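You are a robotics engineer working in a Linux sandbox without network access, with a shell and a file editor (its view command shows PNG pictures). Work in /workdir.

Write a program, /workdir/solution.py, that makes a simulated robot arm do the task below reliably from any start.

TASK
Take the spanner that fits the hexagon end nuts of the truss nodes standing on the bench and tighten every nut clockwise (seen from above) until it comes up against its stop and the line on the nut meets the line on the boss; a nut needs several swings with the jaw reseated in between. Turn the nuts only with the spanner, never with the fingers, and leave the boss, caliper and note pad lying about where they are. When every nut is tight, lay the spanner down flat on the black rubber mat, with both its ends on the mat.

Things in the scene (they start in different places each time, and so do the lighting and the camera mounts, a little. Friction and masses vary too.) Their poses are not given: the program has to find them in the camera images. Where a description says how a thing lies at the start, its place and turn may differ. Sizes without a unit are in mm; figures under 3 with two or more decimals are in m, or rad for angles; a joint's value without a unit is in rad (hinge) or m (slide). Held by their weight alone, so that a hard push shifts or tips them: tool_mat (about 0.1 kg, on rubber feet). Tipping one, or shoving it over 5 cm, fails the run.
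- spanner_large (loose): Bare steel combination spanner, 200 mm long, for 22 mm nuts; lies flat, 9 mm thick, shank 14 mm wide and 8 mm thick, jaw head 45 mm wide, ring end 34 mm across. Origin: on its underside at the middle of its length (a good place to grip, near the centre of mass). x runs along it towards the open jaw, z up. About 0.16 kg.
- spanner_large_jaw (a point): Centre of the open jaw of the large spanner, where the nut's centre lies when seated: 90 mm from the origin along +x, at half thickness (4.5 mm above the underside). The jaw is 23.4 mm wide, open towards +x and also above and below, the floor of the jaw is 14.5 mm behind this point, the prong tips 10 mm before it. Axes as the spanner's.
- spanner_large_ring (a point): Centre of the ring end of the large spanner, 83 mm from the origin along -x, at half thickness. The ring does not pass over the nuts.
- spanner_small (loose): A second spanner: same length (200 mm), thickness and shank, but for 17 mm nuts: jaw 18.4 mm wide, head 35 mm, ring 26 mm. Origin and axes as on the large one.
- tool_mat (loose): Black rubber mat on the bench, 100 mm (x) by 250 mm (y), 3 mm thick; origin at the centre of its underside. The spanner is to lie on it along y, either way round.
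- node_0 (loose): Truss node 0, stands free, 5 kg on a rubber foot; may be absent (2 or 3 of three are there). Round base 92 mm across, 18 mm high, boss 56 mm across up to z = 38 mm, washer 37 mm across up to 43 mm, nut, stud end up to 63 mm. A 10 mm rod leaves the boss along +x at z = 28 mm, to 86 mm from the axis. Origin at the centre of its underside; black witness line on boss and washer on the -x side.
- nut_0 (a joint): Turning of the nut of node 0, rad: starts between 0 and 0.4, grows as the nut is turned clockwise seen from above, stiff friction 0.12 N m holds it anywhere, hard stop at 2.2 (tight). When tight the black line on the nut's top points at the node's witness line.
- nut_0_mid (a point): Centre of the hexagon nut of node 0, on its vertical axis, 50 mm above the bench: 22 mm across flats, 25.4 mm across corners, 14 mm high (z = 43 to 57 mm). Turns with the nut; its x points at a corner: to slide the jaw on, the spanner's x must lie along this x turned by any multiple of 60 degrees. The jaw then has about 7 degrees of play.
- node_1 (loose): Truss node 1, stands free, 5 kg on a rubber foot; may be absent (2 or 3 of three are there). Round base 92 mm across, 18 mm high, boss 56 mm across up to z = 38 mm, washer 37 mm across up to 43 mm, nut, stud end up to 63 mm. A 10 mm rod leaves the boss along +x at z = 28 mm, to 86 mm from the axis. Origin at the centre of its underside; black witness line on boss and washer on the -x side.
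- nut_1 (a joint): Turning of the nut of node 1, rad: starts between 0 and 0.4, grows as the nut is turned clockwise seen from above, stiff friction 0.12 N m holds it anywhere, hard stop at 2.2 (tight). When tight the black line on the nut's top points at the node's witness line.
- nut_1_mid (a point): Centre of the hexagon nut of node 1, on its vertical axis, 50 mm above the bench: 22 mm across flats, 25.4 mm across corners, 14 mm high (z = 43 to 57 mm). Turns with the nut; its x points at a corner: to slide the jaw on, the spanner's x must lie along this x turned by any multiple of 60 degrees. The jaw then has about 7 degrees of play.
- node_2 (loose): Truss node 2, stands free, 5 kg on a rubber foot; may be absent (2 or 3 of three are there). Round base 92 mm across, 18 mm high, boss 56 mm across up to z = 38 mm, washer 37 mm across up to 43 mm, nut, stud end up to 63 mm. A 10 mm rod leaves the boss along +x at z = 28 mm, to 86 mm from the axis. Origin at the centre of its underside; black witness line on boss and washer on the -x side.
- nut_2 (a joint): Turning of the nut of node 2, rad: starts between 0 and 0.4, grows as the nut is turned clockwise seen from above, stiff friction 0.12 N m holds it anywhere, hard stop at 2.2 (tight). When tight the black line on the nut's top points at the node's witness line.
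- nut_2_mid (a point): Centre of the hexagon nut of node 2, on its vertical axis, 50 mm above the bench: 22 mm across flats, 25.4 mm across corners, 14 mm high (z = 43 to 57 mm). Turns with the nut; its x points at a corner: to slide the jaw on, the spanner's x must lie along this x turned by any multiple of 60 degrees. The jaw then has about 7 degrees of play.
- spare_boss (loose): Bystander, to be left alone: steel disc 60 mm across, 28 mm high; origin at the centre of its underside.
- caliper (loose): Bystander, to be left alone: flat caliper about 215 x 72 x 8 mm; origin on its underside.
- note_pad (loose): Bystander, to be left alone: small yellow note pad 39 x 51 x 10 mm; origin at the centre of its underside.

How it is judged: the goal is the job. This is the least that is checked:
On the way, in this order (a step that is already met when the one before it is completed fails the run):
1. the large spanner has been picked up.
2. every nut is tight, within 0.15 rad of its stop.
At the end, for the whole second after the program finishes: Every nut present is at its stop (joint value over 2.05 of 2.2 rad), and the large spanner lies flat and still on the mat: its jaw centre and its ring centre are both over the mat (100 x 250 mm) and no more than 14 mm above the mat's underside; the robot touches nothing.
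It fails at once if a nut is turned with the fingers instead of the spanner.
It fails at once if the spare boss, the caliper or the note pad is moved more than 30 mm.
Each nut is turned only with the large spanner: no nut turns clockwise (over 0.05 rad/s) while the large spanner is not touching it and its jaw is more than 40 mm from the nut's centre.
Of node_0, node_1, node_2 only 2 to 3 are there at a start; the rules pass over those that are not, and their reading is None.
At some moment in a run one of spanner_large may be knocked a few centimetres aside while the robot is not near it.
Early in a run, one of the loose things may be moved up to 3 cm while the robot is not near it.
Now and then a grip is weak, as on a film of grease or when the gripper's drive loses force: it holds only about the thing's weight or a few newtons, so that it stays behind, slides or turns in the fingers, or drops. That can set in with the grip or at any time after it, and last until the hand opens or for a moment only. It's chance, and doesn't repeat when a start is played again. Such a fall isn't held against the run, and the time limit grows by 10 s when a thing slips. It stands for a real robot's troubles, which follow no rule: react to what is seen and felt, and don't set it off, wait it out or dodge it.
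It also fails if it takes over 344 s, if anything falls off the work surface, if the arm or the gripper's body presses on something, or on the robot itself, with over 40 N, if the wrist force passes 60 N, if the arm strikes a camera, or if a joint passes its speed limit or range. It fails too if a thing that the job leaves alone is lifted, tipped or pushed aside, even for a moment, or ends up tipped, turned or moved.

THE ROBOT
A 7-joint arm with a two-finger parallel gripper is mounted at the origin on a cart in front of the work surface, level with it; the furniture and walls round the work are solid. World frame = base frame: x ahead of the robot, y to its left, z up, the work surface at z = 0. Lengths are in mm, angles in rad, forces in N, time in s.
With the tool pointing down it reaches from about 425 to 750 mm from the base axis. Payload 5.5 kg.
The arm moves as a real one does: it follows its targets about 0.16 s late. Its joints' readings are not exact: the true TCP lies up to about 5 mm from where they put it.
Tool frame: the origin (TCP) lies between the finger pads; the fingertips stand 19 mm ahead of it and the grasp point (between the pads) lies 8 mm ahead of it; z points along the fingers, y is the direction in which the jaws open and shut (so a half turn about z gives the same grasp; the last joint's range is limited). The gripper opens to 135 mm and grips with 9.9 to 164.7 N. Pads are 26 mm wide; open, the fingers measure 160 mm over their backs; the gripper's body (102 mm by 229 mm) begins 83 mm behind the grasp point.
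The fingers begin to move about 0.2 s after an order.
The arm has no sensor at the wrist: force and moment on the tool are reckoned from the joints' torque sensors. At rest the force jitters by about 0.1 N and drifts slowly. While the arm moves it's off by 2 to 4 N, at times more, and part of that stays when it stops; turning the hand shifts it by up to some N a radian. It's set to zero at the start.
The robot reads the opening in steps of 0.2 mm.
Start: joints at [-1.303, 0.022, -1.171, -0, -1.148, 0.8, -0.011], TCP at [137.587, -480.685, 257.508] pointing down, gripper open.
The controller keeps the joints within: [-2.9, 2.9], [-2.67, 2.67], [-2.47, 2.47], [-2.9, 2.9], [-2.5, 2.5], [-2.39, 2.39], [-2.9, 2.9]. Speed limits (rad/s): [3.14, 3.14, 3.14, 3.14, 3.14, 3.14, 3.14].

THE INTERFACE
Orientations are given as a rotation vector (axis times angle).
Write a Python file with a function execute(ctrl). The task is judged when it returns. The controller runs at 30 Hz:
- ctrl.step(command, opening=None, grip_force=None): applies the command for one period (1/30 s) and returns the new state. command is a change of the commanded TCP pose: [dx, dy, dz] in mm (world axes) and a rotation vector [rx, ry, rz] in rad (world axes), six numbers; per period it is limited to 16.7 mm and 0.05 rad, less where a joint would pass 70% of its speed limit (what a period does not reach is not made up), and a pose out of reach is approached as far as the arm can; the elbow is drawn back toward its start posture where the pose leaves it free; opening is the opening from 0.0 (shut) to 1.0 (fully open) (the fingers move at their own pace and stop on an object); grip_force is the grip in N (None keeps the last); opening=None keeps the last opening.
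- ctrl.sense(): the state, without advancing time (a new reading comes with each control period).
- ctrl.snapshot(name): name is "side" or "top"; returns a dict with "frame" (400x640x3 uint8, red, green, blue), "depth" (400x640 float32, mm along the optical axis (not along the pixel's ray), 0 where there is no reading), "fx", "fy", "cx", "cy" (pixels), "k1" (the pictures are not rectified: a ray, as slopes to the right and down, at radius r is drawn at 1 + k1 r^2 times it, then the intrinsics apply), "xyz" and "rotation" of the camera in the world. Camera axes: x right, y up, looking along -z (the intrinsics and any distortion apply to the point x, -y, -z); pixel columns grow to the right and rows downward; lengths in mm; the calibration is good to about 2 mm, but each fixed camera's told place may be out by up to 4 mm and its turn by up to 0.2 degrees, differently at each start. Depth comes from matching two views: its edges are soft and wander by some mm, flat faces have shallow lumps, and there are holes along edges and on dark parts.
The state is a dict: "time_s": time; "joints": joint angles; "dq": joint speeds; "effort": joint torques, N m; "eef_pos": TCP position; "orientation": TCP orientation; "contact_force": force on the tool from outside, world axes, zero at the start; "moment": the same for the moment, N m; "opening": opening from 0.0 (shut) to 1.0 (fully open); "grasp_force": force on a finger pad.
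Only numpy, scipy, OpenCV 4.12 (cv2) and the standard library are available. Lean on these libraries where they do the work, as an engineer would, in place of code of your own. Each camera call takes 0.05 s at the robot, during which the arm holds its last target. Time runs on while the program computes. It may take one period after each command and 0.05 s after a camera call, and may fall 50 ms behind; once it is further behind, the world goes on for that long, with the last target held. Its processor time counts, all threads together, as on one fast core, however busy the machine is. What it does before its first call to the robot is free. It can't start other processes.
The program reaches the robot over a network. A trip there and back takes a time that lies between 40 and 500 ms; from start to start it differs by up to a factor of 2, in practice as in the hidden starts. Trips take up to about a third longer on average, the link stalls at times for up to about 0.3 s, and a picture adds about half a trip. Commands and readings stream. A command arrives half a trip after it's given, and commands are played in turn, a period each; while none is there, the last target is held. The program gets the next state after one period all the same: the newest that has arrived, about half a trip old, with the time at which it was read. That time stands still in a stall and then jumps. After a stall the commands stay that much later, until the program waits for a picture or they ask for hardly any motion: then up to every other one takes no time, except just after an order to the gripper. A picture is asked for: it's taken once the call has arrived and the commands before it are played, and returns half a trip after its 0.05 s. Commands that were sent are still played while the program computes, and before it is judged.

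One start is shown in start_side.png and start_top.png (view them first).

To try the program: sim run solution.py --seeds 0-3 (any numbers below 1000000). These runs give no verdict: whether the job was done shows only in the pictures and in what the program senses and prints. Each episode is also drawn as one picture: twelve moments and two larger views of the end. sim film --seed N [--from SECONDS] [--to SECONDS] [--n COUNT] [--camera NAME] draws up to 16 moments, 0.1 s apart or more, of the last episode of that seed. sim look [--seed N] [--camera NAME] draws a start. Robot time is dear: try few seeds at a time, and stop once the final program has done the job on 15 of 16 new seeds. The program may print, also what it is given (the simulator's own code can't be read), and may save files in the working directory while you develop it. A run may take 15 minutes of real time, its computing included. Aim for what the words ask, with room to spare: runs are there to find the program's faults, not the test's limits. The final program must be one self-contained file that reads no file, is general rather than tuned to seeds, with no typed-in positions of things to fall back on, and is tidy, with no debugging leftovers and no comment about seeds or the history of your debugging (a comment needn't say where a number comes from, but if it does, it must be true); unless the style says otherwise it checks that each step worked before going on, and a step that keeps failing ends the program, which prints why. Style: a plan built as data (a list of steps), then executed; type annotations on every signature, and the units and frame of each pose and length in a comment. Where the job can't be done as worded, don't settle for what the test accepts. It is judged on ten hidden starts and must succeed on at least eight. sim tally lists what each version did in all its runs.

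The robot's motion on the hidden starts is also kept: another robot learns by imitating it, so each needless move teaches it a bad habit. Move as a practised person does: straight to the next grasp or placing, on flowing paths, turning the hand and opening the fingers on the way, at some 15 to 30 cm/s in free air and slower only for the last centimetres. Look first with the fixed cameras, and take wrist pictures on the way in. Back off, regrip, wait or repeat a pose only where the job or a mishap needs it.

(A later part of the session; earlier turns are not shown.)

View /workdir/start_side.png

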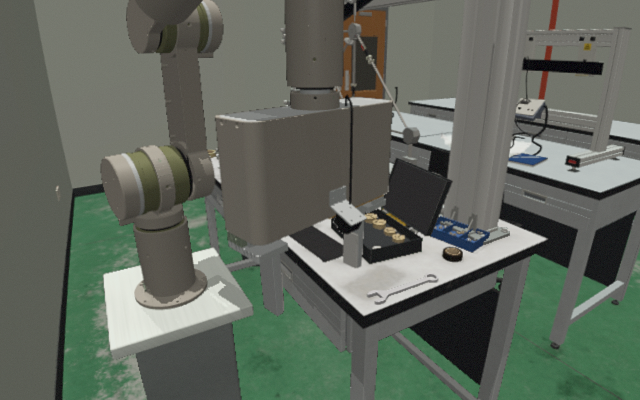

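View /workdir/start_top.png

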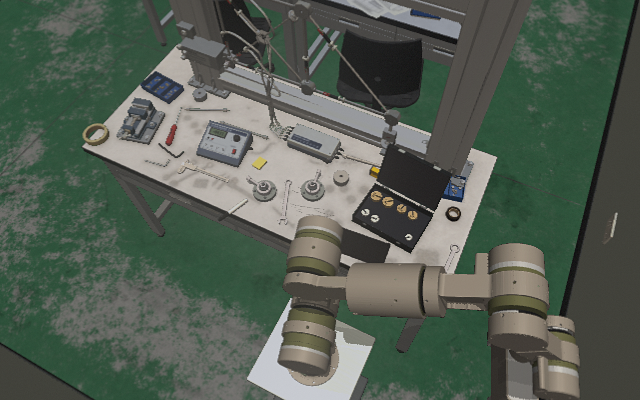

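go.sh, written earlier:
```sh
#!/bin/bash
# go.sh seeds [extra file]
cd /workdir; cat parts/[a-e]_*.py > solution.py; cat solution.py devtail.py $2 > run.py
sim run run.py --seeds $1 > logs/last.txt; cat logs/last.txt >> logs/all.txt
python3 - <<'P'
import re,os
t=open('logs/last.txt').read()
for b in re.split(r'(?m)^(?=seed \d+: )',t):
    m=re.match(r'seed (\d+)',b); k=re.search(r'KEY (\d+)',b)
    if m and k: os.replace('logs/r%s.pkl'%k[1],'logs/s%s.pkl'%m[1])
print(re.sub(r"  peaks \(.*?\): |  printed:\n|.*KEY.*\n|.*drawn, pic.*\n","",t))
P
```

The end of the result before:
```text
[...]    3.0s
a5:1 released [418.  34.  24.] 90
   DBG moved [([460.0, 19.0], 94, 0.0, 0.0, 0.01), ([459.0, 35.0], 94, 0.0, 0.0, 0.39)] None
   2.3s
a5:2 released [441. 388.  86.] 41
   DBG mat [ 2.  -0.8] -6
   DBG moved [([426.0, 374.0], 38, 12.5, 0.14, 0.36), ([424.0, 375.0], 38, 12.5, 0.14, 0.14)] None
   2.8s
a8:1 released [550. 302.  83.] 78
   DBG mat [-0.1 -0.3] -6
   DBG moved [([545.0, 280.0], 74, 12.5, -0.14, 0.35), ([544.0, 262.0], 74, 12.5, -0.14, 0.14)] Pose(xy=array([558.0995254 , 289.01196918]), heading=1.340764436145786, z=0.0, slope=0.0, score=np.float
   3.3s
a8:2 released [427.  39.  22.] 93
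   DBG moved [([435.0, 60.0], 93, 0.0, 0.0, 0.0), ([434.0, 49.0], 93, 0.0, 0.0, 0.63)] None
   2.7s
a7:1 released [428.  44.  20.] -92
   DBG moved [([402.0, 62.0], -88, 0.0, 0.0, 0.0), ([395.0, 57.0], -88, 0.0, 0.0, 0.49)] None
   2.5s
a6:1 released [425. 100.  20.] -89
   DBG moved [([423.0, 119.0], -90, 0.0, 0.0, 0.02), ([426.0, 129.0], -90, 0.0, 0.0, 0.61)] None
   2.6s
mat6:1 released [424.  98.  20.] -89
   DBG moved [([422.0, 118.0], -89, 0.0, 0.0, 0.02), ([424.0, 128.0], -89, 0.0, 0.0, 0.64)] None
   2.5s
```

```bash
cd /workdir; python3 - <<'E'
from ortho import *
rows=[]
for f in ('a7','a6','a5'):
    log,pics,_=pickle.load(open('drops/%s.pkl'%f,'rb')); S=[p for p in pics if p[0]=='side'][:4]; r=[]
    for p in S:
        im=ortho(p[3],p[3]['frame'],z=4,x0=330,x1=530,y0=-140,y1=260,s=.9)[...,::-1].copy(); cv2.putText(im,'%s %.1f %s'%(f,p[1],p[2]),(5,15),0,.5,(0,0,255)); r.append(im)
    while len(r)<4: r.append(r[0]*0)
    rows.append(np.hstack(r))
cv2.imwrite('pics/a.png',np.vstack(rows))
E
sim film --seed 7 --from 70 --to 76.5 --n 12 --camera side
```

View /workdir/pics/a.png

```text
picture: /workdir/pics/part_2_7.png
```

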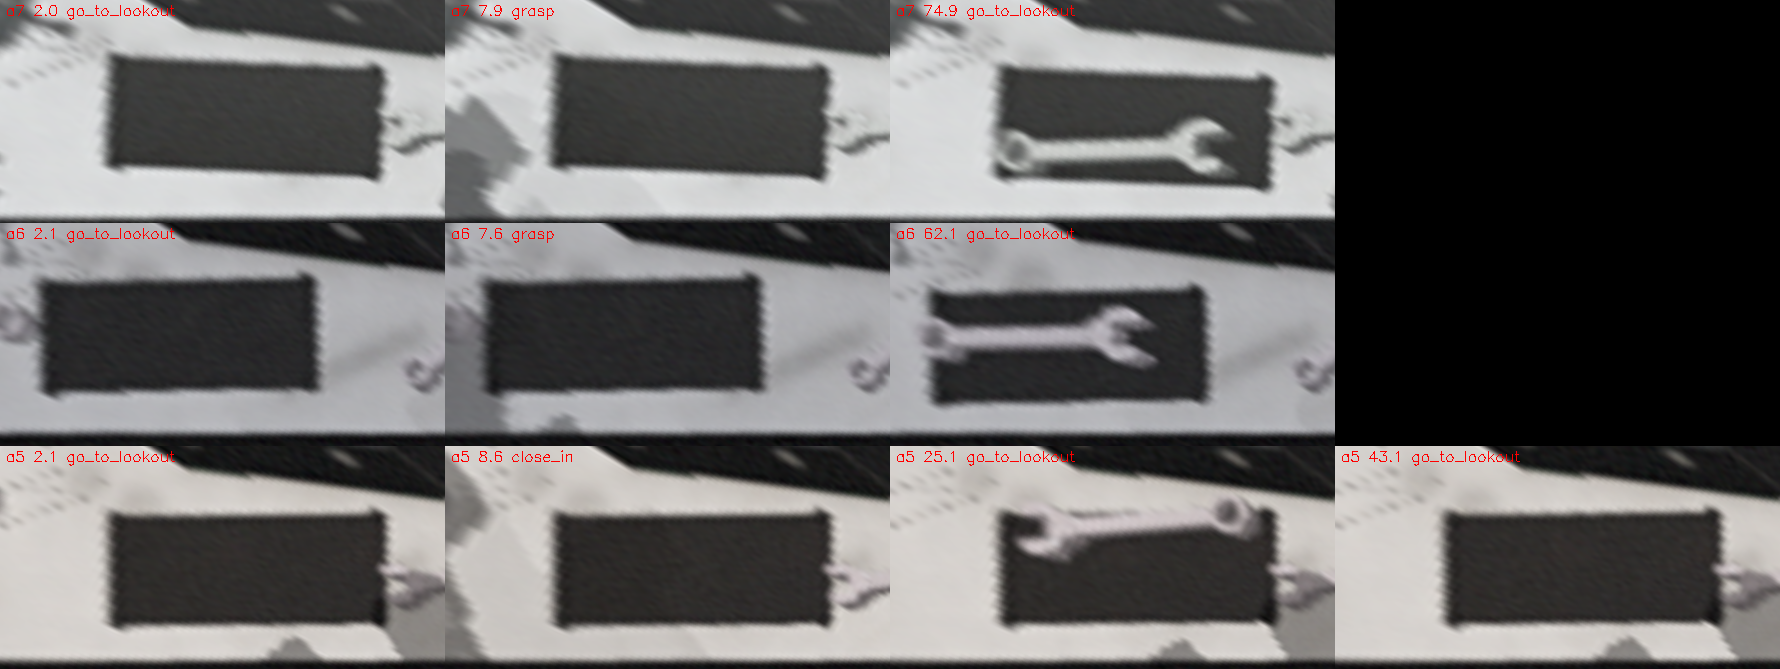

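```bash
cd /workdir; python3 - <<'E'
from ed import sub
sub('b_vision.py',
"product((0, 20, 41), repeat=2)","product((0, 21, 44), repeat=2)",
"    return max(options, key=lambda poses: sum(p.score ** 2 for p in poses), default=None)\n","    return max(options, key=lambda poses: sum(p.score ** 2 for p in poses) * (1.5 + 0.5 * np.cos(poses[0].heading - last.heading)),\n               default=None)\n")
sub('e_job.py',
"            arm.glide(arm.arc_to(spanner.xy, self.hand_heading(), arm.tcp[2], GRIP_Z + 115))\n","            if np.linalg.norm(spanner.xy - arm.tcp[:2]) > 80:\n                arm.glide(arm.arc_to(spanner.xy, self.hand_heading(), arm.tcp[2], GRIP_Z + 115))\n",
"Leg(np.r_[xy, max(z + 40, GRIP_Z + 80)], heading, FREE_SPEED)","Leg(np.r_[xy, max(z + 40, min(GRIP_Z + 80, arm.tcp[2]))], heading, FREE_SPEED)",
'"""Lay the spanner along the middle of the mat and let go."""','"""Lay the spanner along the middle of the mat, let go, rise clear and see where it lies."""',
"> 6)\n        self.let_go()\n",'''> 6)
        self.let_go()
        arm.glide([Leg(arm.tcp + (0, 0, 65), heading, 150.0)])
        side = View(arm.ctrl.snapshot("side"))
        expected = self.as_seen(replace(self.released, z=MAT_Z), 1)
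        found = max((fit(side, self.changes(side, 1), LARGE, replace(expected, heading=expected.heading + flip), (50, 30), 0.06, 2)
                     for flip in (0, np.pi)), key=lambda pose: pose.score)
        print("   DBG lay", round(found.score, 2), turned(self.as_seen(found, 1, -1).xy - self.mat.xy, -self.mat.heading).round().tolist())
        if found.score > 0.3:
            self.spanner, self.sure = replace(self.as_seen(found, 1, -1), z=0.0), True
''',
('    def lay_down','    # ------------------------------------------------------------ working'),'''    def lay_down(self) -> None:
        """Put the spanner on the mat and check that both its ends are well on it."""
        self.pick_up()
        self.refresh(self.arm.look())
        self.put_on_mat()
        if self.spanner is None:
            self.find_again()
        ends = self.spanner.xy + np.outer((JAW, -83), unit(self.spanner.heading))  # centres of jaw and ring
        if self.spanner.z > 0 or (np.abs(turned(ends - self.mat.xy, -self.mat.heading)) > (115, 40)).any():
            raise StepFailed("the spanner does not lie well on the mat")

''',
"        if not just_lifted:\n            self.spanner = None\n","        if not just_lifted and not self.sure:\n            self.spanner = None\n",
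)
E
./go.sh 3,5,8,6 x_drop.py | cut -c1-170
```

```text
seed 3: ran (108.21 s, 9.49 s of it while the program computed)
{'wrist_N': 22.07, 'joint_speed': 0.45}
    1.4 s, survey the bench: done
       DBG mat [0. 0.] -7
       DBG near 0.22 [ 0.5 -2.9] 0.04
       7.1-11.3 grasp gz 18.3 al 0 at [ 457. -230.   18.] h -169
    11.3 s, pick up the large spanner: done
       DBG mat [0. 0.] -7
       16.6-21.8 seat h 48 resid [6.6 5.5]
       21.8-25.4 swing to -22 L 85.4>85.0 dC [-0.7 -0.6] sc 0.27
       27.5-29.5 seat h 48 resid [ 0.7 -0.3]
       FORCED DROP in swing 30.5167
         dbg (array([566.51334782, 159.63703503,  85.03411229]), 0.2675967522168734)
    30.9 s, tighten nut 1 of 3: the grip gave way (0 N at 15.6 mm)
    the spanner fell on the way to the mat
       DBG moved [([483.0, 128.0], 17, 22.0, 0.24, 0.27), ([489.0, 131.0], 17, 22.0, 0.24, 0.16)] None
       41.0-44.0 grasp gz 20.8 al 0 at [482. 134.  28.] h 17
       DBG lay 0.47 [6.0, -1.0]
       49.1-52.2 grasp gz 18.3 al 0 at [428.  54.  21.] h 86
       55.1-59.9 seat h 48 resid [ 6.6 -0. ]
       59.9-63.9 swing to -27 L 85.4>80.1 dC [-4.3 -4.6] sc 0.59
    64.8 s, tighten nut 1 of 3: done
       DBG mat [2.1 1.7] -4
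       67.8-70.6 seat h 55 resid [0.9 0.3]
       70.6-73.2 swing to -15 L 80.1>79.5 dC [-0.3 -1.4] sc 0.31
       75.3-77.4 seat h 55 resid [ 0.7 -0.2]
       77.4-80.0 swing to -20 L 79.5>79.6 dC [-0.2 -0.8] sc 0.32
    80.8 s, tighten nut 2 of 3: done
       DBG mat [-2.  -2.1] -8
       83.7-86.8 seat h 54 resid [0.5 0.1]
       86.8-89.3 swing to -16 L 79.6>79.5 dC [-0.6 -0.5] sc 0.27
       91.4-94.3 seat h 53 resid [ 0.8 -0.3]
       94.3-96.8 swing to -21 L 79.5>79.5 dC [-0.6 -0.7] sc 0.24
    97.7 s, tighten nut 3 of 3: done
       DBG mat [-0.1 -0.2] -6
       DBG lay 0.4 [7.0, -1.0]
    103.7 s, lay the spanner on the mat: done
    END 103.7 offset [-0.3  7. ] parallax [-1.1 -6. ]
seed 5: stopped at 49.30 s: the force at the wrist passed 60 N (49.3 s, 12.32 s of it while the program computed)
{'wrist_N': 60.82, 'joint_speed': 0.28}
    1.6 s, survey the bench: done
       DBG mat [0. 0.] -8
       DBG near 0.74 [-0.7 -0.5] 0.0
       7.8-12.1 grasp gz 18.3 al 0 at [444. 351.  18.] h 119
    12.1 s, pick up the large spanner: done
       DBG mat [0. 0.] -8
       FORCED DROP in seat 17.2333
    17.6 s, tighten nut 1 of 2: the grip gave way (0 N at 16.0 mm)
    the spanner fell on the way to the mat
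       DBG mat [0. 0.] -8
       DBG moved [([538.0, 363.0], 93, 32.5, -0.13, 0.15), ([547.0, 376.0], 93, 32.5, -0.13, 0.44)] None
    32.7 s, tighten nut 1 of 2: the fingers closed to 11.7 mm, not on the shank
    the spanner fell on the way to the mat
       DBG mat [0. 0.] -8
       DBG moved [([539.0, 363.0], 95, 32.5, -0.13, 0.15), ([547.0, 377.0], 95, 32.5, -0.13, 0.49)] None
seed 8: ran (88.6 s, 8.59 s of it while the program computed)
{'wrist_N': 25.56, 'joint_speed': 0.42}
    1.4 s, survey the bench: done
       DBG mat [-0.5  2.2] -3
       DBG near 0.5 [-0.7  0.7] -0.01
       6.8-10.9 grasp gz 18.4 al 0 at [450. 276.  18.] h -54
    10.9 s, pick up the large spanner: done
       DBG mat [ 0.2 -0.5] -2
       FORCED DROP in seat 17.6
    18.1 s, tighten nut 1 of 2: the grip gave way (0 N at 15.6 mm)
    the spanner fell on the way to the mat
       DBG mat [ 0.3 -2.2] -6
       DBG moved [([553.0, 295.0], 80, 22.0, 0.24, 0.27), ([554.0, 286.0], 80, 22.0, 0.24, 0.2)] None
       30.1-33.0 grasp gz 20.8 al 0 at [553. 291.  28.] h 80
       DBG lay 0.62 [4.0, -3.0]
       37.6-40.9 grasp gz 18.3 al 0 at [429.  42.  21.] h 94
       43.9-47.6 seat h 78 resid [2.7 2.3]
       47.6-51.4 swing to 7 L 85.4>89.2 dC [0.3 2.3] sc 0.48
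       53.5-55.7 seat h 77 resid [ 1.7 -0.1]
       55.7-58.4 swing to 3 L 89.2>89.4 dC [-0.1 -1.3] sc 0.53
    59.3 s, tighten nut 1 of 2: done
       DBG mat [0.1 0.5] -4
       61.8-64.0 seat h -25 resid [-0.5 -0.6]
       64.0-65.7 swing to -68 L 89.4>88.6 dC [-2.1  0.5] sc 0.72
       67.6-69.7 seat h 1 resid [ 2.1 -0.3]
       69.7-72.1 swing to -68 L 88.6>89.5 dC [-1.2 -0.7] sc 0.67
       74.1-76.3 seat h 1 resid [2.2 0.4]
       76.3-77.9 swing to -41 L 89.5>88.9 dC [-1.9 -0.5] sc 0.64
    78.7 s, tighten nut 2 of 2: done
       DBG mat [-0.8 -0.9] -6
       DBG lay 0.67 [-3.0, -1.0]
    84.1 s, lay the spanner on the mat: done
    END 84.1 offset [-2.5  4.8] parallax [-0.1 -9.3]
seed 6: ran (104.92 s, 26.62 s of it while the program computed)
{'wrist_N': 42.37, 'joint_speed': 0.25}
    1.6 s, survey the bench: done
       DBG mat [-0.   1.5] -3
       DBG near 0.6 [0.1 0.4] -0.0
       7.6-11.9 grasp gz 18.3 al 0 at [431. 331.  18.] h 96
    11.9 s, pick up the large spanner: done
       DBG mat [ 0. -0.] -3
       FORCED DROP in seat 17.4333
    17.9 s, tighten nut 1 of 2: the grip gave way (0 N at 15.6 mm)
    the spanner fell on the way to the mat
       DBG mat [-0.6 -1.6] -7
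       DBG moved [([575.0, 269.0], 60, 0.0, 0.0, 0.04), ([583.0, 279.0], 60, 0.0, 0.0, 0.31)] None
       DBG mat [0.  1.5] -4
       DBG near 0.11 [-68.4 -27. ] -0.02
    32.9 s, tighten nut 1 of 2: the fingers closed to 8.7 mm, not on the shank
       DBG mat [ 0.  -1.5] -7
       DBG moved [([576.0, 269.0], 60, 0.0, 0.0, 0.03), ([583.0, 279.0], 60, 0.0, 0.0, 0.31)] None
       DBG mat [0.8 2.2] -2
       DBG near 0.11 [56.8 -9.6] -0.02
    49.1 s, tighten nut 1 of 2: the fingers closed to 10.7 mm, not on the shank
    the spanner fell on the way to the mat
       DBG mat [-0.8 -2.2] -7
       DBG moved [([577.0, 272.0], 60, 0.0, 0.0, 0.04), ([584.0, 279.0], 60, 0.0, 0.0, 0.28)] None
       DBG mat [0.  2.2] -4
       DBG near 0.1 [-69.9 -26. ] -0.02
    65.3 s, tighten nut 1 of 2: the fingers closed to 10.3 mm, not on the shank
    the spanner fell on the way to the mat
       DBG mat [ 0.  -2.2] -7
       DBG moved [([577.0, 272.0], 60, 0.0, 0.0, 0.04), ([585.0, 281.0], 60, 0.0, 0.0, 0.28)] None
       DBG mat [-0.8  2.2] -2
       DBG near 0.12 [ 55.8 -10.2] -0.02
    82.0 s, tighten nut 1 of 2: the fingers closed to 8.7 mm, not on the shank
       DBG mat [ 0.8 -2.2] -7
       DBG moved [([578.0, 272.0], 60, 0.0, 0.0, 0.04), ([585.0, 281.0], 60, 0.0, 0.0, 0.28)] None
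       DBG mat [-0.8  2.2] -2
       DBG near 0.1 [ 54.4 -13.8] -0.05
    98.4 s, tighten nut 1 of 2: the fingers closed to 8.7 mm, not on the shank
    Giving up: could not tighten nut 1 of 2 in 6 attempts.
    END 99.0 offset [0. 0.] parallax [3.1 2.5]
4 run
```

```bash
cd /workdir; for s in 3 5 8 6; do cp logs/s$s.pkl drops/b$s.pkl; done; cat > lk.py <<'E'
import pickle,glob,time,sys
exec(''.join(open(f).read() for f in sorted(glob.glob('parts/[a-e]_*.py'))))
rows=[]
for a in sys.argv[1:]:
    f,k=a.split(':'); pics=pickle.load(open('drops/%s.pkl'%f,'rb'))[1]; P=[View(p[3]) for p in pics if p[2]=='go_to_lookout']; k=int(k)
    j=Job(type('A',(),{})()); j.go_to_lookout=lambda:P[:2]; j.survey(); r=[]
    for c,sl in ((0,np.s_[150:260,215:375]),(1,np.s_[165:275,225:385])):
        v=P[2*k+c]; r+=[v.shot['frame'][sl],cv2.cvtColor(np.clip(128+600*j.changes(v,c),0,255).astype('u1'),cv2.COLOR_GRAY2BGR)[sl]]
    rows.append(cv2.resize(np.hstack(r),None,fx=3,fy=3,interpolation=cv2.INTER_CUBIC))
cv2.imwrite('pics/a.png',np.vstack(rows)[...,::-1])
E
python3 lk.py b6:1 b5:1 b8:1 b3:1; python3 - <<'E'
import pickle,numpy as np
log=pickle.load(open('logs/s5.pkl','rb'))[0]
for l in [l for l in log if l[2]['time_s']>46.3][::3]: print(round(l[2]['time_s'],2),l[3],l[0].round(1),l[2]['eef_pos'].round(1),l[2]['contact_force'].round(),round(l[2]['grasp_force'],1),round(l[2]['opening']*135,1))
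E
```

View /workdir/pics/a.png

```text
46.31 grasp [547.  356.7  63.9] [546.1 358.1  81.5] [ 2. -4.  2.] 0.0 50.0
46.41 grasp [547.  356.7  62.8] [547.1 357.4  74.3] [ 3. -5.  1.] 0.0 50.0
46.5 grasp [547.  356.7  62.8] [547.3 356.7  68.9] [ 1. -4.  0.] 0.0 50.0
46.6 lower [547.  356.7  62.8] [547.4 356.2  65.6] [ 1. -4.  1.] 0.0 50.0
46.72 lower [547.  356.7  61.9] [547.5 355.9  64.3] [ 1. -4.  1.] 0.0 50.0
46.8 lower [547.  356.7  60.7] [547.6 355.9  63.9] [ 1. -4.  1.] 0.0 50.0
46.89 lower [547.  356.7  60.2] [547.6 355.8  63.2] [ 2. -4.  1.] 0.0 50.0
47.01 lower [547.  356.7  59.3] [547.4 355.7  61.9] [ 2. -4.  2.] 0.0 50.0
47.11 lower [547.  356.7  58.1] [547.4 355.6  61.1] [ 2. -4.  2.] 0.0 50.0
47.2 lower [547.  356.7  57.4] [547.5 355.7  60.3] [ 1. -3.  1.] 0.0 50.0
47.31 lower [547.  356.7  56.4] [547.6 355.9  59.2] [ 2. -3.  2.] 0.0 50.0
47.41 lower [547.  356.7  55.3] [547.1 356.5  58.2] [ 1. -3.  1.] 0.0 50.0
47.5 lower [547.  356.7  54.5] [547.  356.4  57.4] [ 2. -2.  2.] 0.0 50.0
47.54 lower [547.  356.7  53.5] [546.9 356.4  56.9] [ 2. -2.  1.] 0.0 50.0
47.71 lower [547.  356.7  53. ] [547.2 356.6  55.4] [ 2. -3.  2.] 0.0 50.0
47.81 lower [547.  356.7  51.7] [547.2 356.5  54.7] [ 2. -3.  2.] 0.0 50.0
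47.91 lower [547.  356.7  50.9] [547.1 356.5  53.8] [ 1. -3.  2.] 0.0 50.0
48.01 lower [547.  356.7  50.1] [546.9 356.4  52.7] [ 1. -3.  2.] 0.0 50.0
48.12 lower [547.  356.7  48.9] [547.1 356.5  51.8] [ 2. -4.  2.] 0.0 50.0
48.2 lower [547.  356.7  48.1] [547.2 356.6  51.1] [ 1. -4.  1.] 0.0 50.0
48.31 lower [547.  356.7  47.3] [547.1 356.5  50. ] [ 1. -4.  2.] 0.0 50.0
48.42 lower [547.  356.7  46.2] [547.1 356.5  48.9] [ 2. -5.  3.] 0.0 50.0
48.5 lower [547.  356.7  45.2] [547.1 356.5  48.2] [ 1. -5.  3.] 0.0 50.0
48.61 lower [547.  356.7  44.8] [547.1 356.5  47.2] [ 0. -4.  2.] 0.0 50.0
48.71 lower [547.  356.7  44.8] [547.  356.5  46.2] [ 1. -4.  3.] 0.0 50.0
48.82 lower [547.  356.7  44.8] [547.  356.5  45.6] [ 1. -4.  2.] 0.0 50.0
48.89 grasp [547.  356.7  44.8] [547.  356.5  45.4] [ 0. -5.  2.] 0.0 50.0
48.99 grasp [547.  356.7  44.8] [547.1 356.5  45.4] [ 0. -5.  2.] 0.0 50.0
49.11 grasp [547.  356.7  44.8] [547.1 356.5  45.4] [ 0. -5.  2.] 0.0 50.0
49.21 grasp [547.  356.7  44.8] [545.5 356.2  44.8] [-41.  -2.  16.] 20.5 42.1
```

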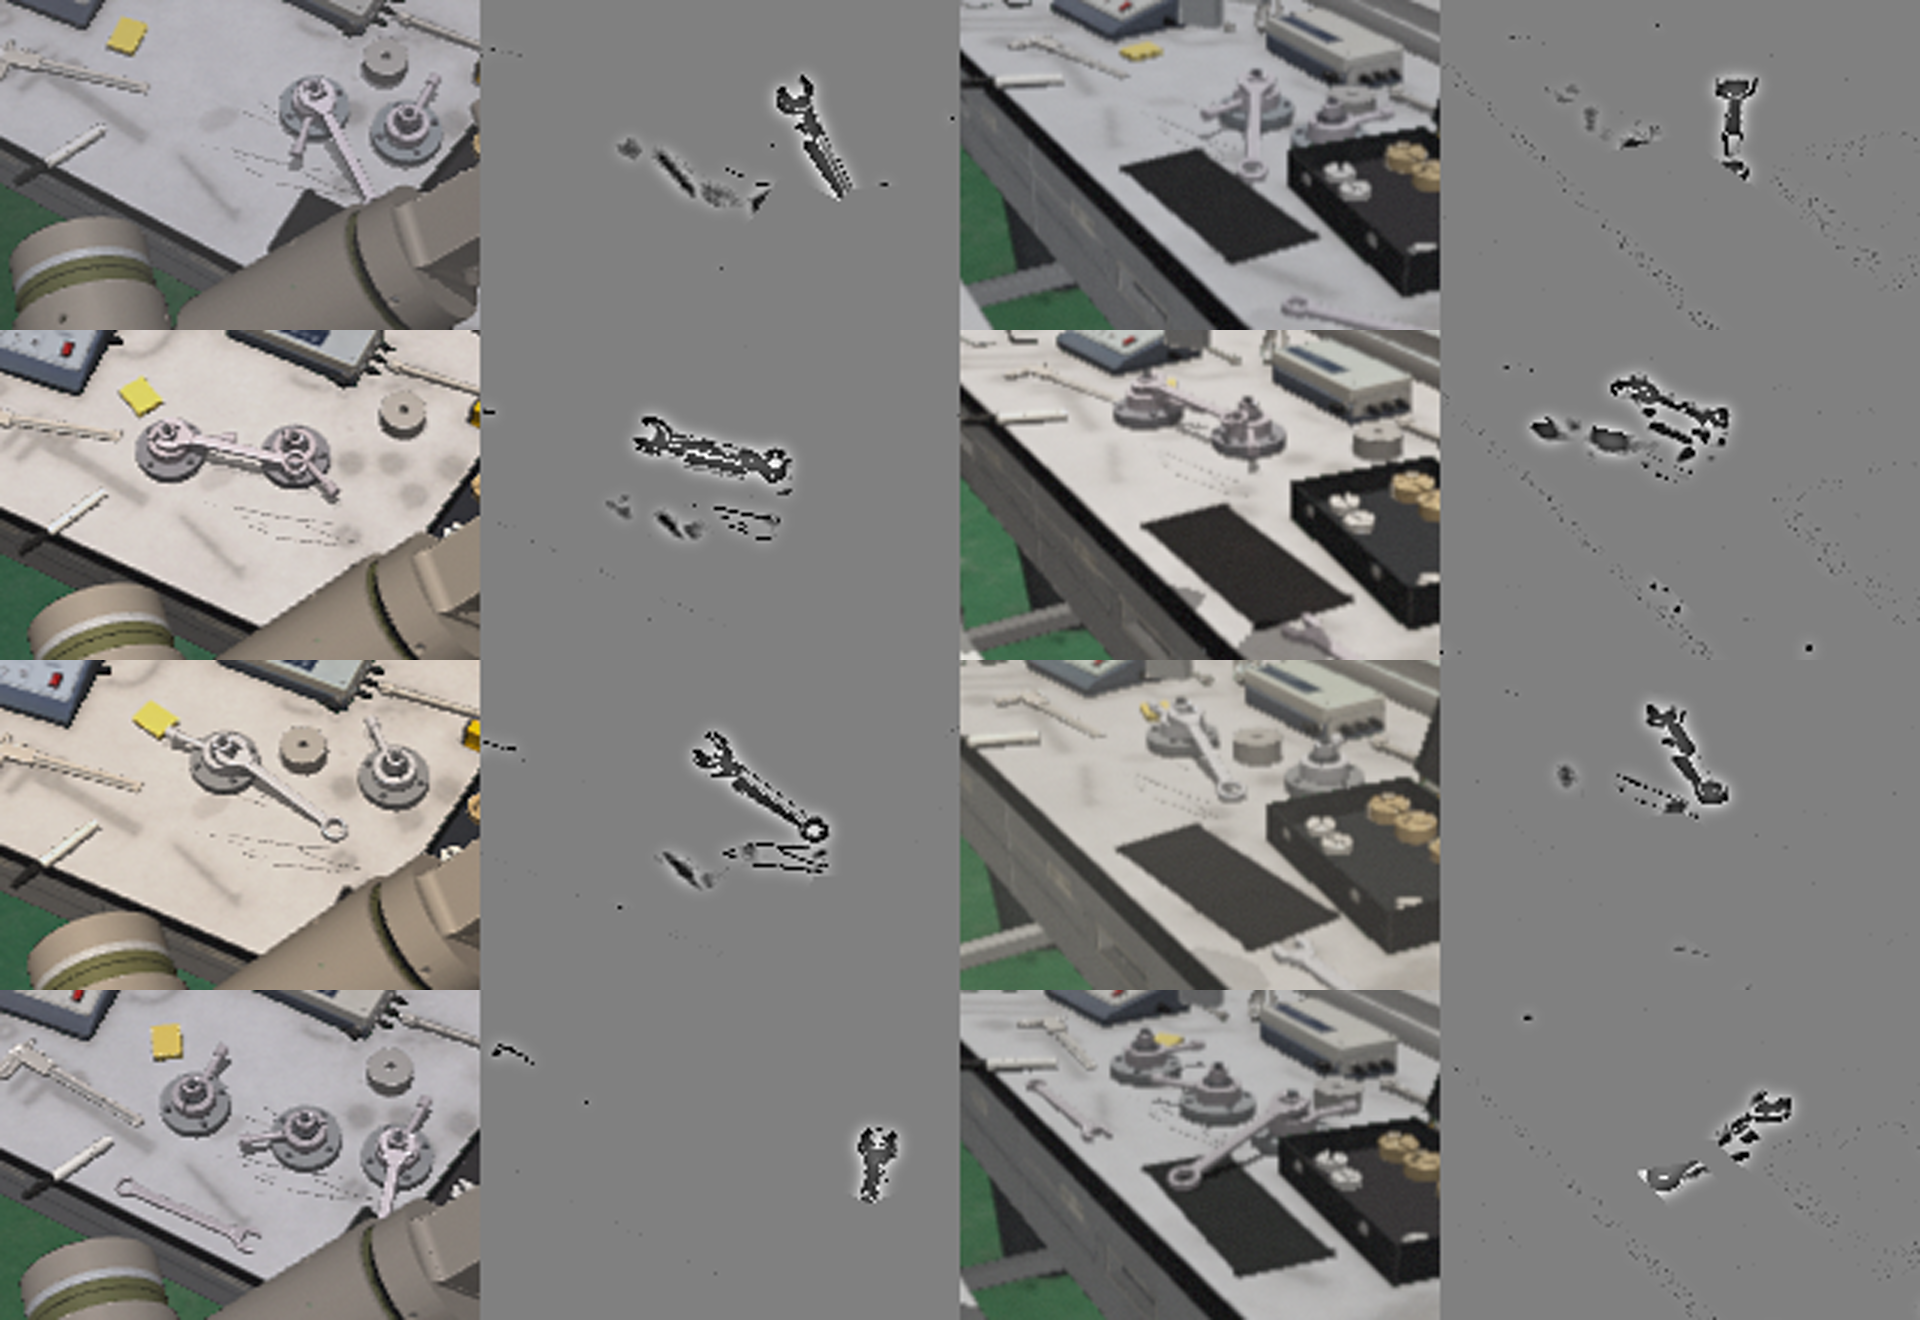

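```bash
cd /workdir; python3 - <<'E'
from ed import sub
sub('c_plan.py',
('    def holds_up(','    def least_height('),'''    def holds_up(self, spanner: Pose, slack: float) -> bool:
        """Whether a spanner could lie in a pose, give or take a distance (mm): both halves on something, and inside nothing."""
        def gaps(points: Array) -> Array:
            tops = np.minimum(self.under(spanner.xy + turned(points, spanner.heading)), 43)  # a nut may be in the jaw
            return spanner.z + spanner.slope * np.clip(points[:, 0], -90, 90) - tops

        return (all(gaps(half).min() < 12 for half in (patch(-105 - slack, 10, 25 + slack), patch(-10, 105 + slack, 25 + slack)))
                and (slack > 0 or np.sort(gaps(patch(-90, 90, 0)))[5] > -14))

''',"[63, 43, 35, 18]","[63, 43, 39, 18]",
"(2.0 * len(swings) + max(18 - room[span].min(), 0) / 6","(2.5 * len(swings) + max(28 - room[span].min(), 0) / 8")
sub('d_arm.py',"self.width / STROKE, GRIP)","self.width / STROKE, self.grip)","GRIP = 45.0  # N","GRIP, GENTLE = 45.0, 12.0  # N, for holding the spanner and for closing on it",
"        self.needed: float","        self.grip = GENTLE  # N, commanded\n        self.needed: float",
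('    def look(',None),'''    def look(self, camera: int) -> View:
        """A picture from one of the cameras."""
        return View(self.ctrl.snapshot(("top", "side")[camera]))

    def look_with_both(self) -> tuple[View, View]:
        """Pictures from the top and the side camera."""
        shots = self.ctrl.snapshot("top"), self.ctrl.snapshot("side")
        return View(shots[0]), View(shots[1])


''')
sub('b_vision.py',"CELL = 1.5","TOP, SIDE = 0, 1  # the cameras, in the order used wherever there is something per camera\nCELL = 1.5")
sub('e_job.py',
('    def refresh(','    # ------------------------------------------------------------ picking'),'''    def refresh(self, side: View, top: View | None = None) -> None:
        """Follow the mat and any unfinished node that new pictures show to have been moved."""
        mat = find_mat(side)
        if mat is not None and mat.score > -14:
            self.mat = self.as_seen(mat, SIDE, -1)
        unchecked = [node for node in self.nodes if not node.tight]
        for camera, view in enumerate((top, side)):
            if view is None or not unchecked:
                continue
            detail = view.detail(100)
            for node in list(unchecked):
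                old = node.seen[camera]
                match = slide(view, detail, NODE, old, (38, 38))
                if match.score < max(0.33, 0.7 * old.score):
                    continue
                unchecked.remove(node)
                if np.linalg.norm(match.xy - old.xy) > 5:
                    new = fit(view, detail, NODE, match, (4, 4), 0.06, 4)
                    node.move(new.xy - old.xy, new.heading - old.heading)
                    print(f"a node has moved by {np.linalg.norm(new.xy - old.xy):.0f} mm")
        self.terrain.nodes = [node.pose for node in self.nodes]

''',
"@dataclass\nclass Node:","@dataclass(eq=False)\nclass Node:",
"    tight: bool = False\n",'''    tight: bool = False

    def move(self, shift: Array, spin: float) -> None:
        """Allow for a shift (mm, world) and a turn (rad) of the node."""
        self.pose, top, side = (replace(p, xy=p.xy + shift, heading=p.heading + spin) for p in (self.pose, *self.seen))
        self.seen, self.felt = (top, side), None
''',
"return arm.look()","return arm.look_with_both()","views = arm.look()","views = arm.look_with_both()",
"self.refresh(views)","self.refresh(views[SIDE], views[TOP])","self.refresh(arm.look())","self.refresh(arm.look(SIDE))","self.refresh(self.arm.look())","self.refresh(self.arm.look(SIDE))",
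'View(arm.ctrl.snapshot("side"))',"arm.look(SIDE)","find_mat([side])","find_mat(side)",
"self.as_seen(mat, 1,","self.as_seen(mat, SIDE,","as_seen(t, 0,","as_seen(t, TOP,","as_seen(top, 0,","as_seen(top, TOP,","as_seen(side, 1,","as_seen(side, SIDE,","as_seen(found, 1,","as_seen(found, SIDE,","z=MAT_Z), 1)","z=MAT_Z), SIDE)","self.changes(side, 1)","self.changes(side, SIDE)","a camera (0 top, 1 side)","a camera",
"        if self.sure and (spanner.z > 0 or self.on_mat()):\n            if np.linalg.norm(spanner.xy - arm.tcp[:2]) > 80:","        far = np.linalg.norm(spanner.xy - arm.tcp[:2]) > 80\n        if self.sure and (spanner.z > 0 or self.on_mat() or not far):\n            if far:",
('        arm.glide([Leg(np.r_[xy, max(z + 40','        level = not propped'),'''        if z > GRIP_Z + 45:
            self.spanner = None
            raise StepFailed("the spanner's shank is too close to a nut to be gripped")
        if np.linalg.norm(arm.tcp - np.r_[xy, z]) > 4:
            arm.glide([Leg(np.r_[xy, max(z + 40, min(GRIP_Z + 80, arm.tcp[2]))], heading, FREE_SPEED),
                       Leg(np.r_[xy, z + 30], heading, 160.0), Leg(np.r_[xy, z + 10], heading, 70.0)], ease=0.35)
        arm.hold(lambda: arm.now.tcp[2] < arm.tcp[2] + 5 or arm.now.squeeze > 0.3, 1.5)
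        if arm.lower(z - 8 * (self.shut_on_nothing and not propped), lambda: arm.now.squeeze > 0.3):
            if arm.now.tcp[2] > z + 5 and not propped:
                raise StepFailed("a finger landed on something beside the spanner")
            arm.unload()
        arm.width = 0.0
        arm.hold(lambda: arm.now.width < SHANK + 4, 2.0)
        if arm.now.width < SHANK + 4:
            arm.grip = GRIP
            arm.hold(lambda: arm.now.squeeze > 0.7 * GRIP or arm.now.width < SHANK - 2, 1.2)
        self.shut_on_nothing = arm.now.width < 3
        if abs(arm.now.width - SHANK) > 1.2:
            self.spanner, width = None, arm.now.width
            self.let_go()
            raise StepFailed(f"the fingers closed to {width:.1f} mm, not on the shank")
''',
"        arm.needed, arm.width = None, max(arm.width, 36.0)\n","        arm.needed, arm.width, arm.grip = None, max(arm.width, 36.0), GENTLE\n",
"        if arm.width == 0:\n            last","        if arm.width == 0 and self.gripped:\n            self.gripped = False\n            last",
"self.gauged, arm.needed = False, GRIP / 2","self.gauged, self.gripped, arm.needed = False, True, GRIP / 2",
"    shut_on_nothing:","    gripped: bool = False  # whether the fingers have closed on the spanner and not opened since\n    shut_on_nothing:",
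"        if arm.width == 0 and self.gripped:","        if self.gripped:",
"if arm.width == 0 and abs(arm.now.width - SHANK) < 4 and not","if self.gripped and abs(arm.now.width - SHANK) < 4 and not",
"        self.on_nut = False\n        self.let_go()\n","        unmoved = just_lifted and self.gripped and self.spanner.z == 0 and arm.tcp[2] < self.tcp_z(MAT_Z + 1)\n        self.on_nut = False\n        self.let_go()\n        if unmoved:\n            self.spanner, self.sure = self.released, True\n",
"            centre = node.felt = self.swing(centre, swing, rest)\n            node.turn = min(node.turn + swing.start - swing.end - LAG, NUT_STOP)\n",
'''            try:
                centre = node.felt = self.swing(centre, swing, rest)
            except GripLost:
                node.turn = min(node.turn + max(swing.start - arm.now.heading - LAG - 0.1, 0), NUT_STOP)
                raise
            node.turn = min(node.turn + swing.start - swing.end - LAG, NUT_STOP)
''')
sub('b_vision.py',"def find_mat(views: Iterable[View])","def find_mat(view: View)","for view, level in product(views, (0.3, 0.42, 0.55)):","for level in (0.3, 0.42, 0.55):")
E
OMP_NUM_THREADS=1 python3 t10.py a3:1 a5:2 a8:1 b3:1 b5:1 b5:2 b6:1 b8:1 | cut -c1-150;  ./go.sh 5,6,9,10 x_drop.py | cut -c1-170
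```

```text
a3:1 released [486. 141.  83.] 13
   DBG moved [([483.0, 128.0], 17, 22.0, 0.24, 0.26), ([488.0, 132.0], 17, 22.0, 0.24, 0.13)] None
   4.4s
a5:2 released [441. 388.  86.] 41
   DBG moved [([426.0, 374.0], 38, 12.5, 0.14, 0.36), ([424.0, 375.0], 38, 12.5, 0.14, 0.14)] None
   3.6s
a8:1 released [550. 302.  83.] 78
   DBG moved [([552.0, 290.0], 80, 22.0, 0.24, 0.22), ([552.0, 280.0], 80, 22.0, 0.24, 0.22)] Pose(xy=array([558.0995254 , 289.01196918]), heading=1.3
   4.6s
b3:1 released [486. 141.  83.] 13
   DBG moved [([483.0, 128.0], 17, 22.0, 0.24, 0.27), ([489.0, 131.0], 17, 22.0, 0.24, 0.16)] None
   4.4s
b5:1 released [525. 369.  83.] 101
   DBG moved [([538.0, 363.0], 93, 32.5, -0.13, 0.15), ([547.0, 376.0], 93, 32.5, -0.13, 0.44)] None
   5.0s
b5:2 released [525. 369.  83.] 101
   DBG moved [([551.0, 369.0], 94, 32.5, -0.13, 0.14), ([548.0, 377.0], 94, 32.5, -0.13, 0.49)] None
   5.2s
b6:1 released [542. 198.  84.] 64
   DBG moved [([532.0, 205.0], 54, 22.0, 0.24, 0.22), ([542.0, 214.0], 54, 22.0, 0.24, 0.17)] None
   4.8s
b8:1 released [551. 308.  82.] 78
   DBG moved [([553.0, 295.0], 79, 22.0, 0.24, 0.28), ([554.0, 288.0], 79, 22.0, 0.24, 0.21)] None
   4.6s
seed 5: stopped at 30.40 s: the force at the wrist passed 60 N (30.4 s, 6.49 s of it while the program computed)
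{'wrist_N': 61.17, 'joint_speed': 0.41}
    1.6 s, survey the bench: done
       DBG near 0.75 [-0.8 -0.5] 0.0
       7.9-12.3 grasp gz 18.3 al 0 at [444. 351.  18.] h 119
    12.3 s, pick up the large spanner: done
       FORCED DROP in seat 17.8917
       15.4-18.0 seat h 41 resid [ 0.4 -0.3]
         dbg None
    18.3 s, tighten nut 1 of 2: the grip gave way (0 N at 16.2 mm)
    the spanner fell on the way to the mat
       DBG moved [([444.0, 386.0], 43, 22.0, 0.24, 0.52), ([446.0, 383.0], 43, 22.0, 0.24, 0.02)] None
seed 6: ran (82.33 s, 9.03 s of it while the program computed)
{'wrist_N': 21.49, 'joint_speed': 0.44}
    1.6 s, survey the bench: done
       DBG near 0.6 [0.1 0.5] -0.0
       7.8-12.2 grasp gz 18.3 al 0 at [431. 331.  18.] h 96
    12.2 s, pick up the large spanner: done
       FORCED DROP in seat 17.4667
    17.9 s, tighten nut 1 of 2: the grip gave way (0 N at 15.0 mm)
    the spanner fell on the way to the mat
       DBG moved [([533.0, 205.0], 54, 22.0, 0.24, 0.23), ([542.0, 213.0], 54, 22.0, 0.24, 0.17)] None
       29.6-32.7 grasp gz 20.8 al 0 at [534. 206.  28.] h 54
       DBG lay 0.55 [-2.0, -6.0]
       37.0-40.5 grasp gz 18.3 al 0 at [434.  98.  21.] h 91
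       43.0-46.5 seat h 64 resid [-0.4  3.9]
       46.5-50.4 swing to -7 L 85.4>85.6 dC [-0.3 -0.7] sc 0.34
       52.4-54.7 seat h 63 resid [ 1.  -0.2]
       54.7-57.3 swing to -12 L 85.6>85.5 dC [-0.3 -1.2] sc 0.38
    58.1 s, tighten nut 1 of 2: done
       60.2-62.4 seat h -9 resid [ 0.3 -0.8]
       62.4-64.7 swing to -76 L 85.5>85.6 dC [-1.  -0.1] sc 0.42
       66.7-69.0 seat h -7 resid [ 1.1 -0.5]
       69.0-71.7 swing to -84 L 85.6>85.8 dC [-1.3 -0.2] sc 0.46
    72.4 s, tighten nut 2 of 2: done
       DBG lay 0.58 [-1.0, -1.0]
    77.6 s, lay the spanner on the mat: done
    END 77.6 offset [-4.7 -1.6] parallax [3.1 2.5]
seed 9: stopped at 55.08 s: the force at the wrist passed 60 N (55.08 s, 12.5 s of it while the program computed)
{'wrist_N': 60.23, 'joint_speed': 0.57}
    1.5 s, survey the bench: done
       DBG near 0.55 [0.5 0.1] 0.01
       7.3-12.1 grasp gz 18.2 al 0 at [ 418. -119.   18.] h 80
    12.1 s, pick up the large spanner: done
       15.5-18.2 seat h -2 resid [-3.4  1. ]
       18.2-22.0 swing to -73 L 85.4>88.5 dC [ 1.6 -0.1] sc 0.35
       24.1-26.5 seat h -3 resid [ 1.5 -0.4]
       FORCED DROP in swing 27.3833
         dbg (array([657.2202645 , 172.99861511,  88.45487923]), 0.3519835375256318)
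    27.9 s, tighten nut 1 of 2: the grip gave way (0 N at 16.4 mm)
    the spanner fell on the way to the mat
       DBG moved [([598.0, 256.0], 7, 0.0, 0.0, 0.14), ([592.0, 262.0], 7, 0.0, 0.0, 0.43)] None
       DBG near 0.31 [-4.   0.1] 0.01
    41.5 s, tighten nut 1 of 2: a finger landed on something beside the spanner
       DBG near 0.26 [-43.3 -47.7] 0.01
       DBG moved [([559.0, 180.0], 215, 12.5, 0.14, 0.0), ([535.0, 182.0], 215, 12.5, 0.14, 0.24)] None
seed 10: ran (102.62 s, 9.78 s of it while the program computed)
{'wrist_N': 21.87, 'joint_speed': 0.45}
    1.5 s, survey the bench: done
       DBG near 0.17 [ 1.7 22.1] 0.03
       8.8-13.4 grasp gz 18.3 al 0 at [454. 274.  18.] h 145
    13.4 s, pick up the large spanner: done
       16.6-19.1 seat h 73 resid [-4.3  1.7]
       FORCED DROP in seat 19.05
         dbg None
    19.4 s, tighten nut 1 of 3: the grip gave way (0 N at 16.0 mm)
    the spanner fell on the way to the mat
       DBG moved [([471.0, 434.0], 70, 22.0, 0.24, 0.36), ([470.0, 439.0], 70, 22.0, 0.24, 0.49)] None
       32.0-35.3 grasp gz 20.8 al 0 at [471. 436.  28.] h 70
       DBG lay 0.72 [-4.0, -4.0]
       40.5-44.0 grasp gz 18.3 al 0 at [430.  70.  21.] h 88
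       47.3-50.4 seat h 73 resid [-0.4  1.9]
       50.4-54.1 swing to 6 L 85.4>82.6 dC [-1.7 -3.5] sc 0.33
       56.1-58.4 seat h 76 resid [ 0.9 -0.1]
       58.4-61.1 swing to -2 L 82.6>82.4 dC [-0.3 -1.3] sc 0.35
    61.9 s, tighten nut 1 of 3: done
       64.6-67.0 seat h 43 resid [ 1.6 -0.4]
       67.0-69.5 swing to -28 L 82.4>82.8 dC [-0.6 -0.4] sc 0.31
       71.6-73.9 seat h 42 resid [ 0.9 -0.6]
       73.9-76.4 swing to -32 L 82.8>82.7 dC [-1.  -0.7] sc 0.33
    77.3 s, tighten nut 2 of 3: done
       79.8-82.2 seat h -2 resid [1.4 0.8]
       82.2-84.5 swing to -69 L 82.7>82.8 dC [-1.2 -0.2] sc 0.46
       86.6-88.7 seat h 0 resid [ 1.4 -0.4]
       88.7-91.4 swing to -77 L 82.8>83.0 dC [-1.5 -0.4] sc 0.47
    92.2 s, tighten nut 3 of 3: done
       DBG lay 0.69 [1.0, -2.0]
    97.7 s, lay the spanner on the mat: done
    END 97.7 offset [-2.4 -4.2] parallax [-1.9  4.3]
4 run
```

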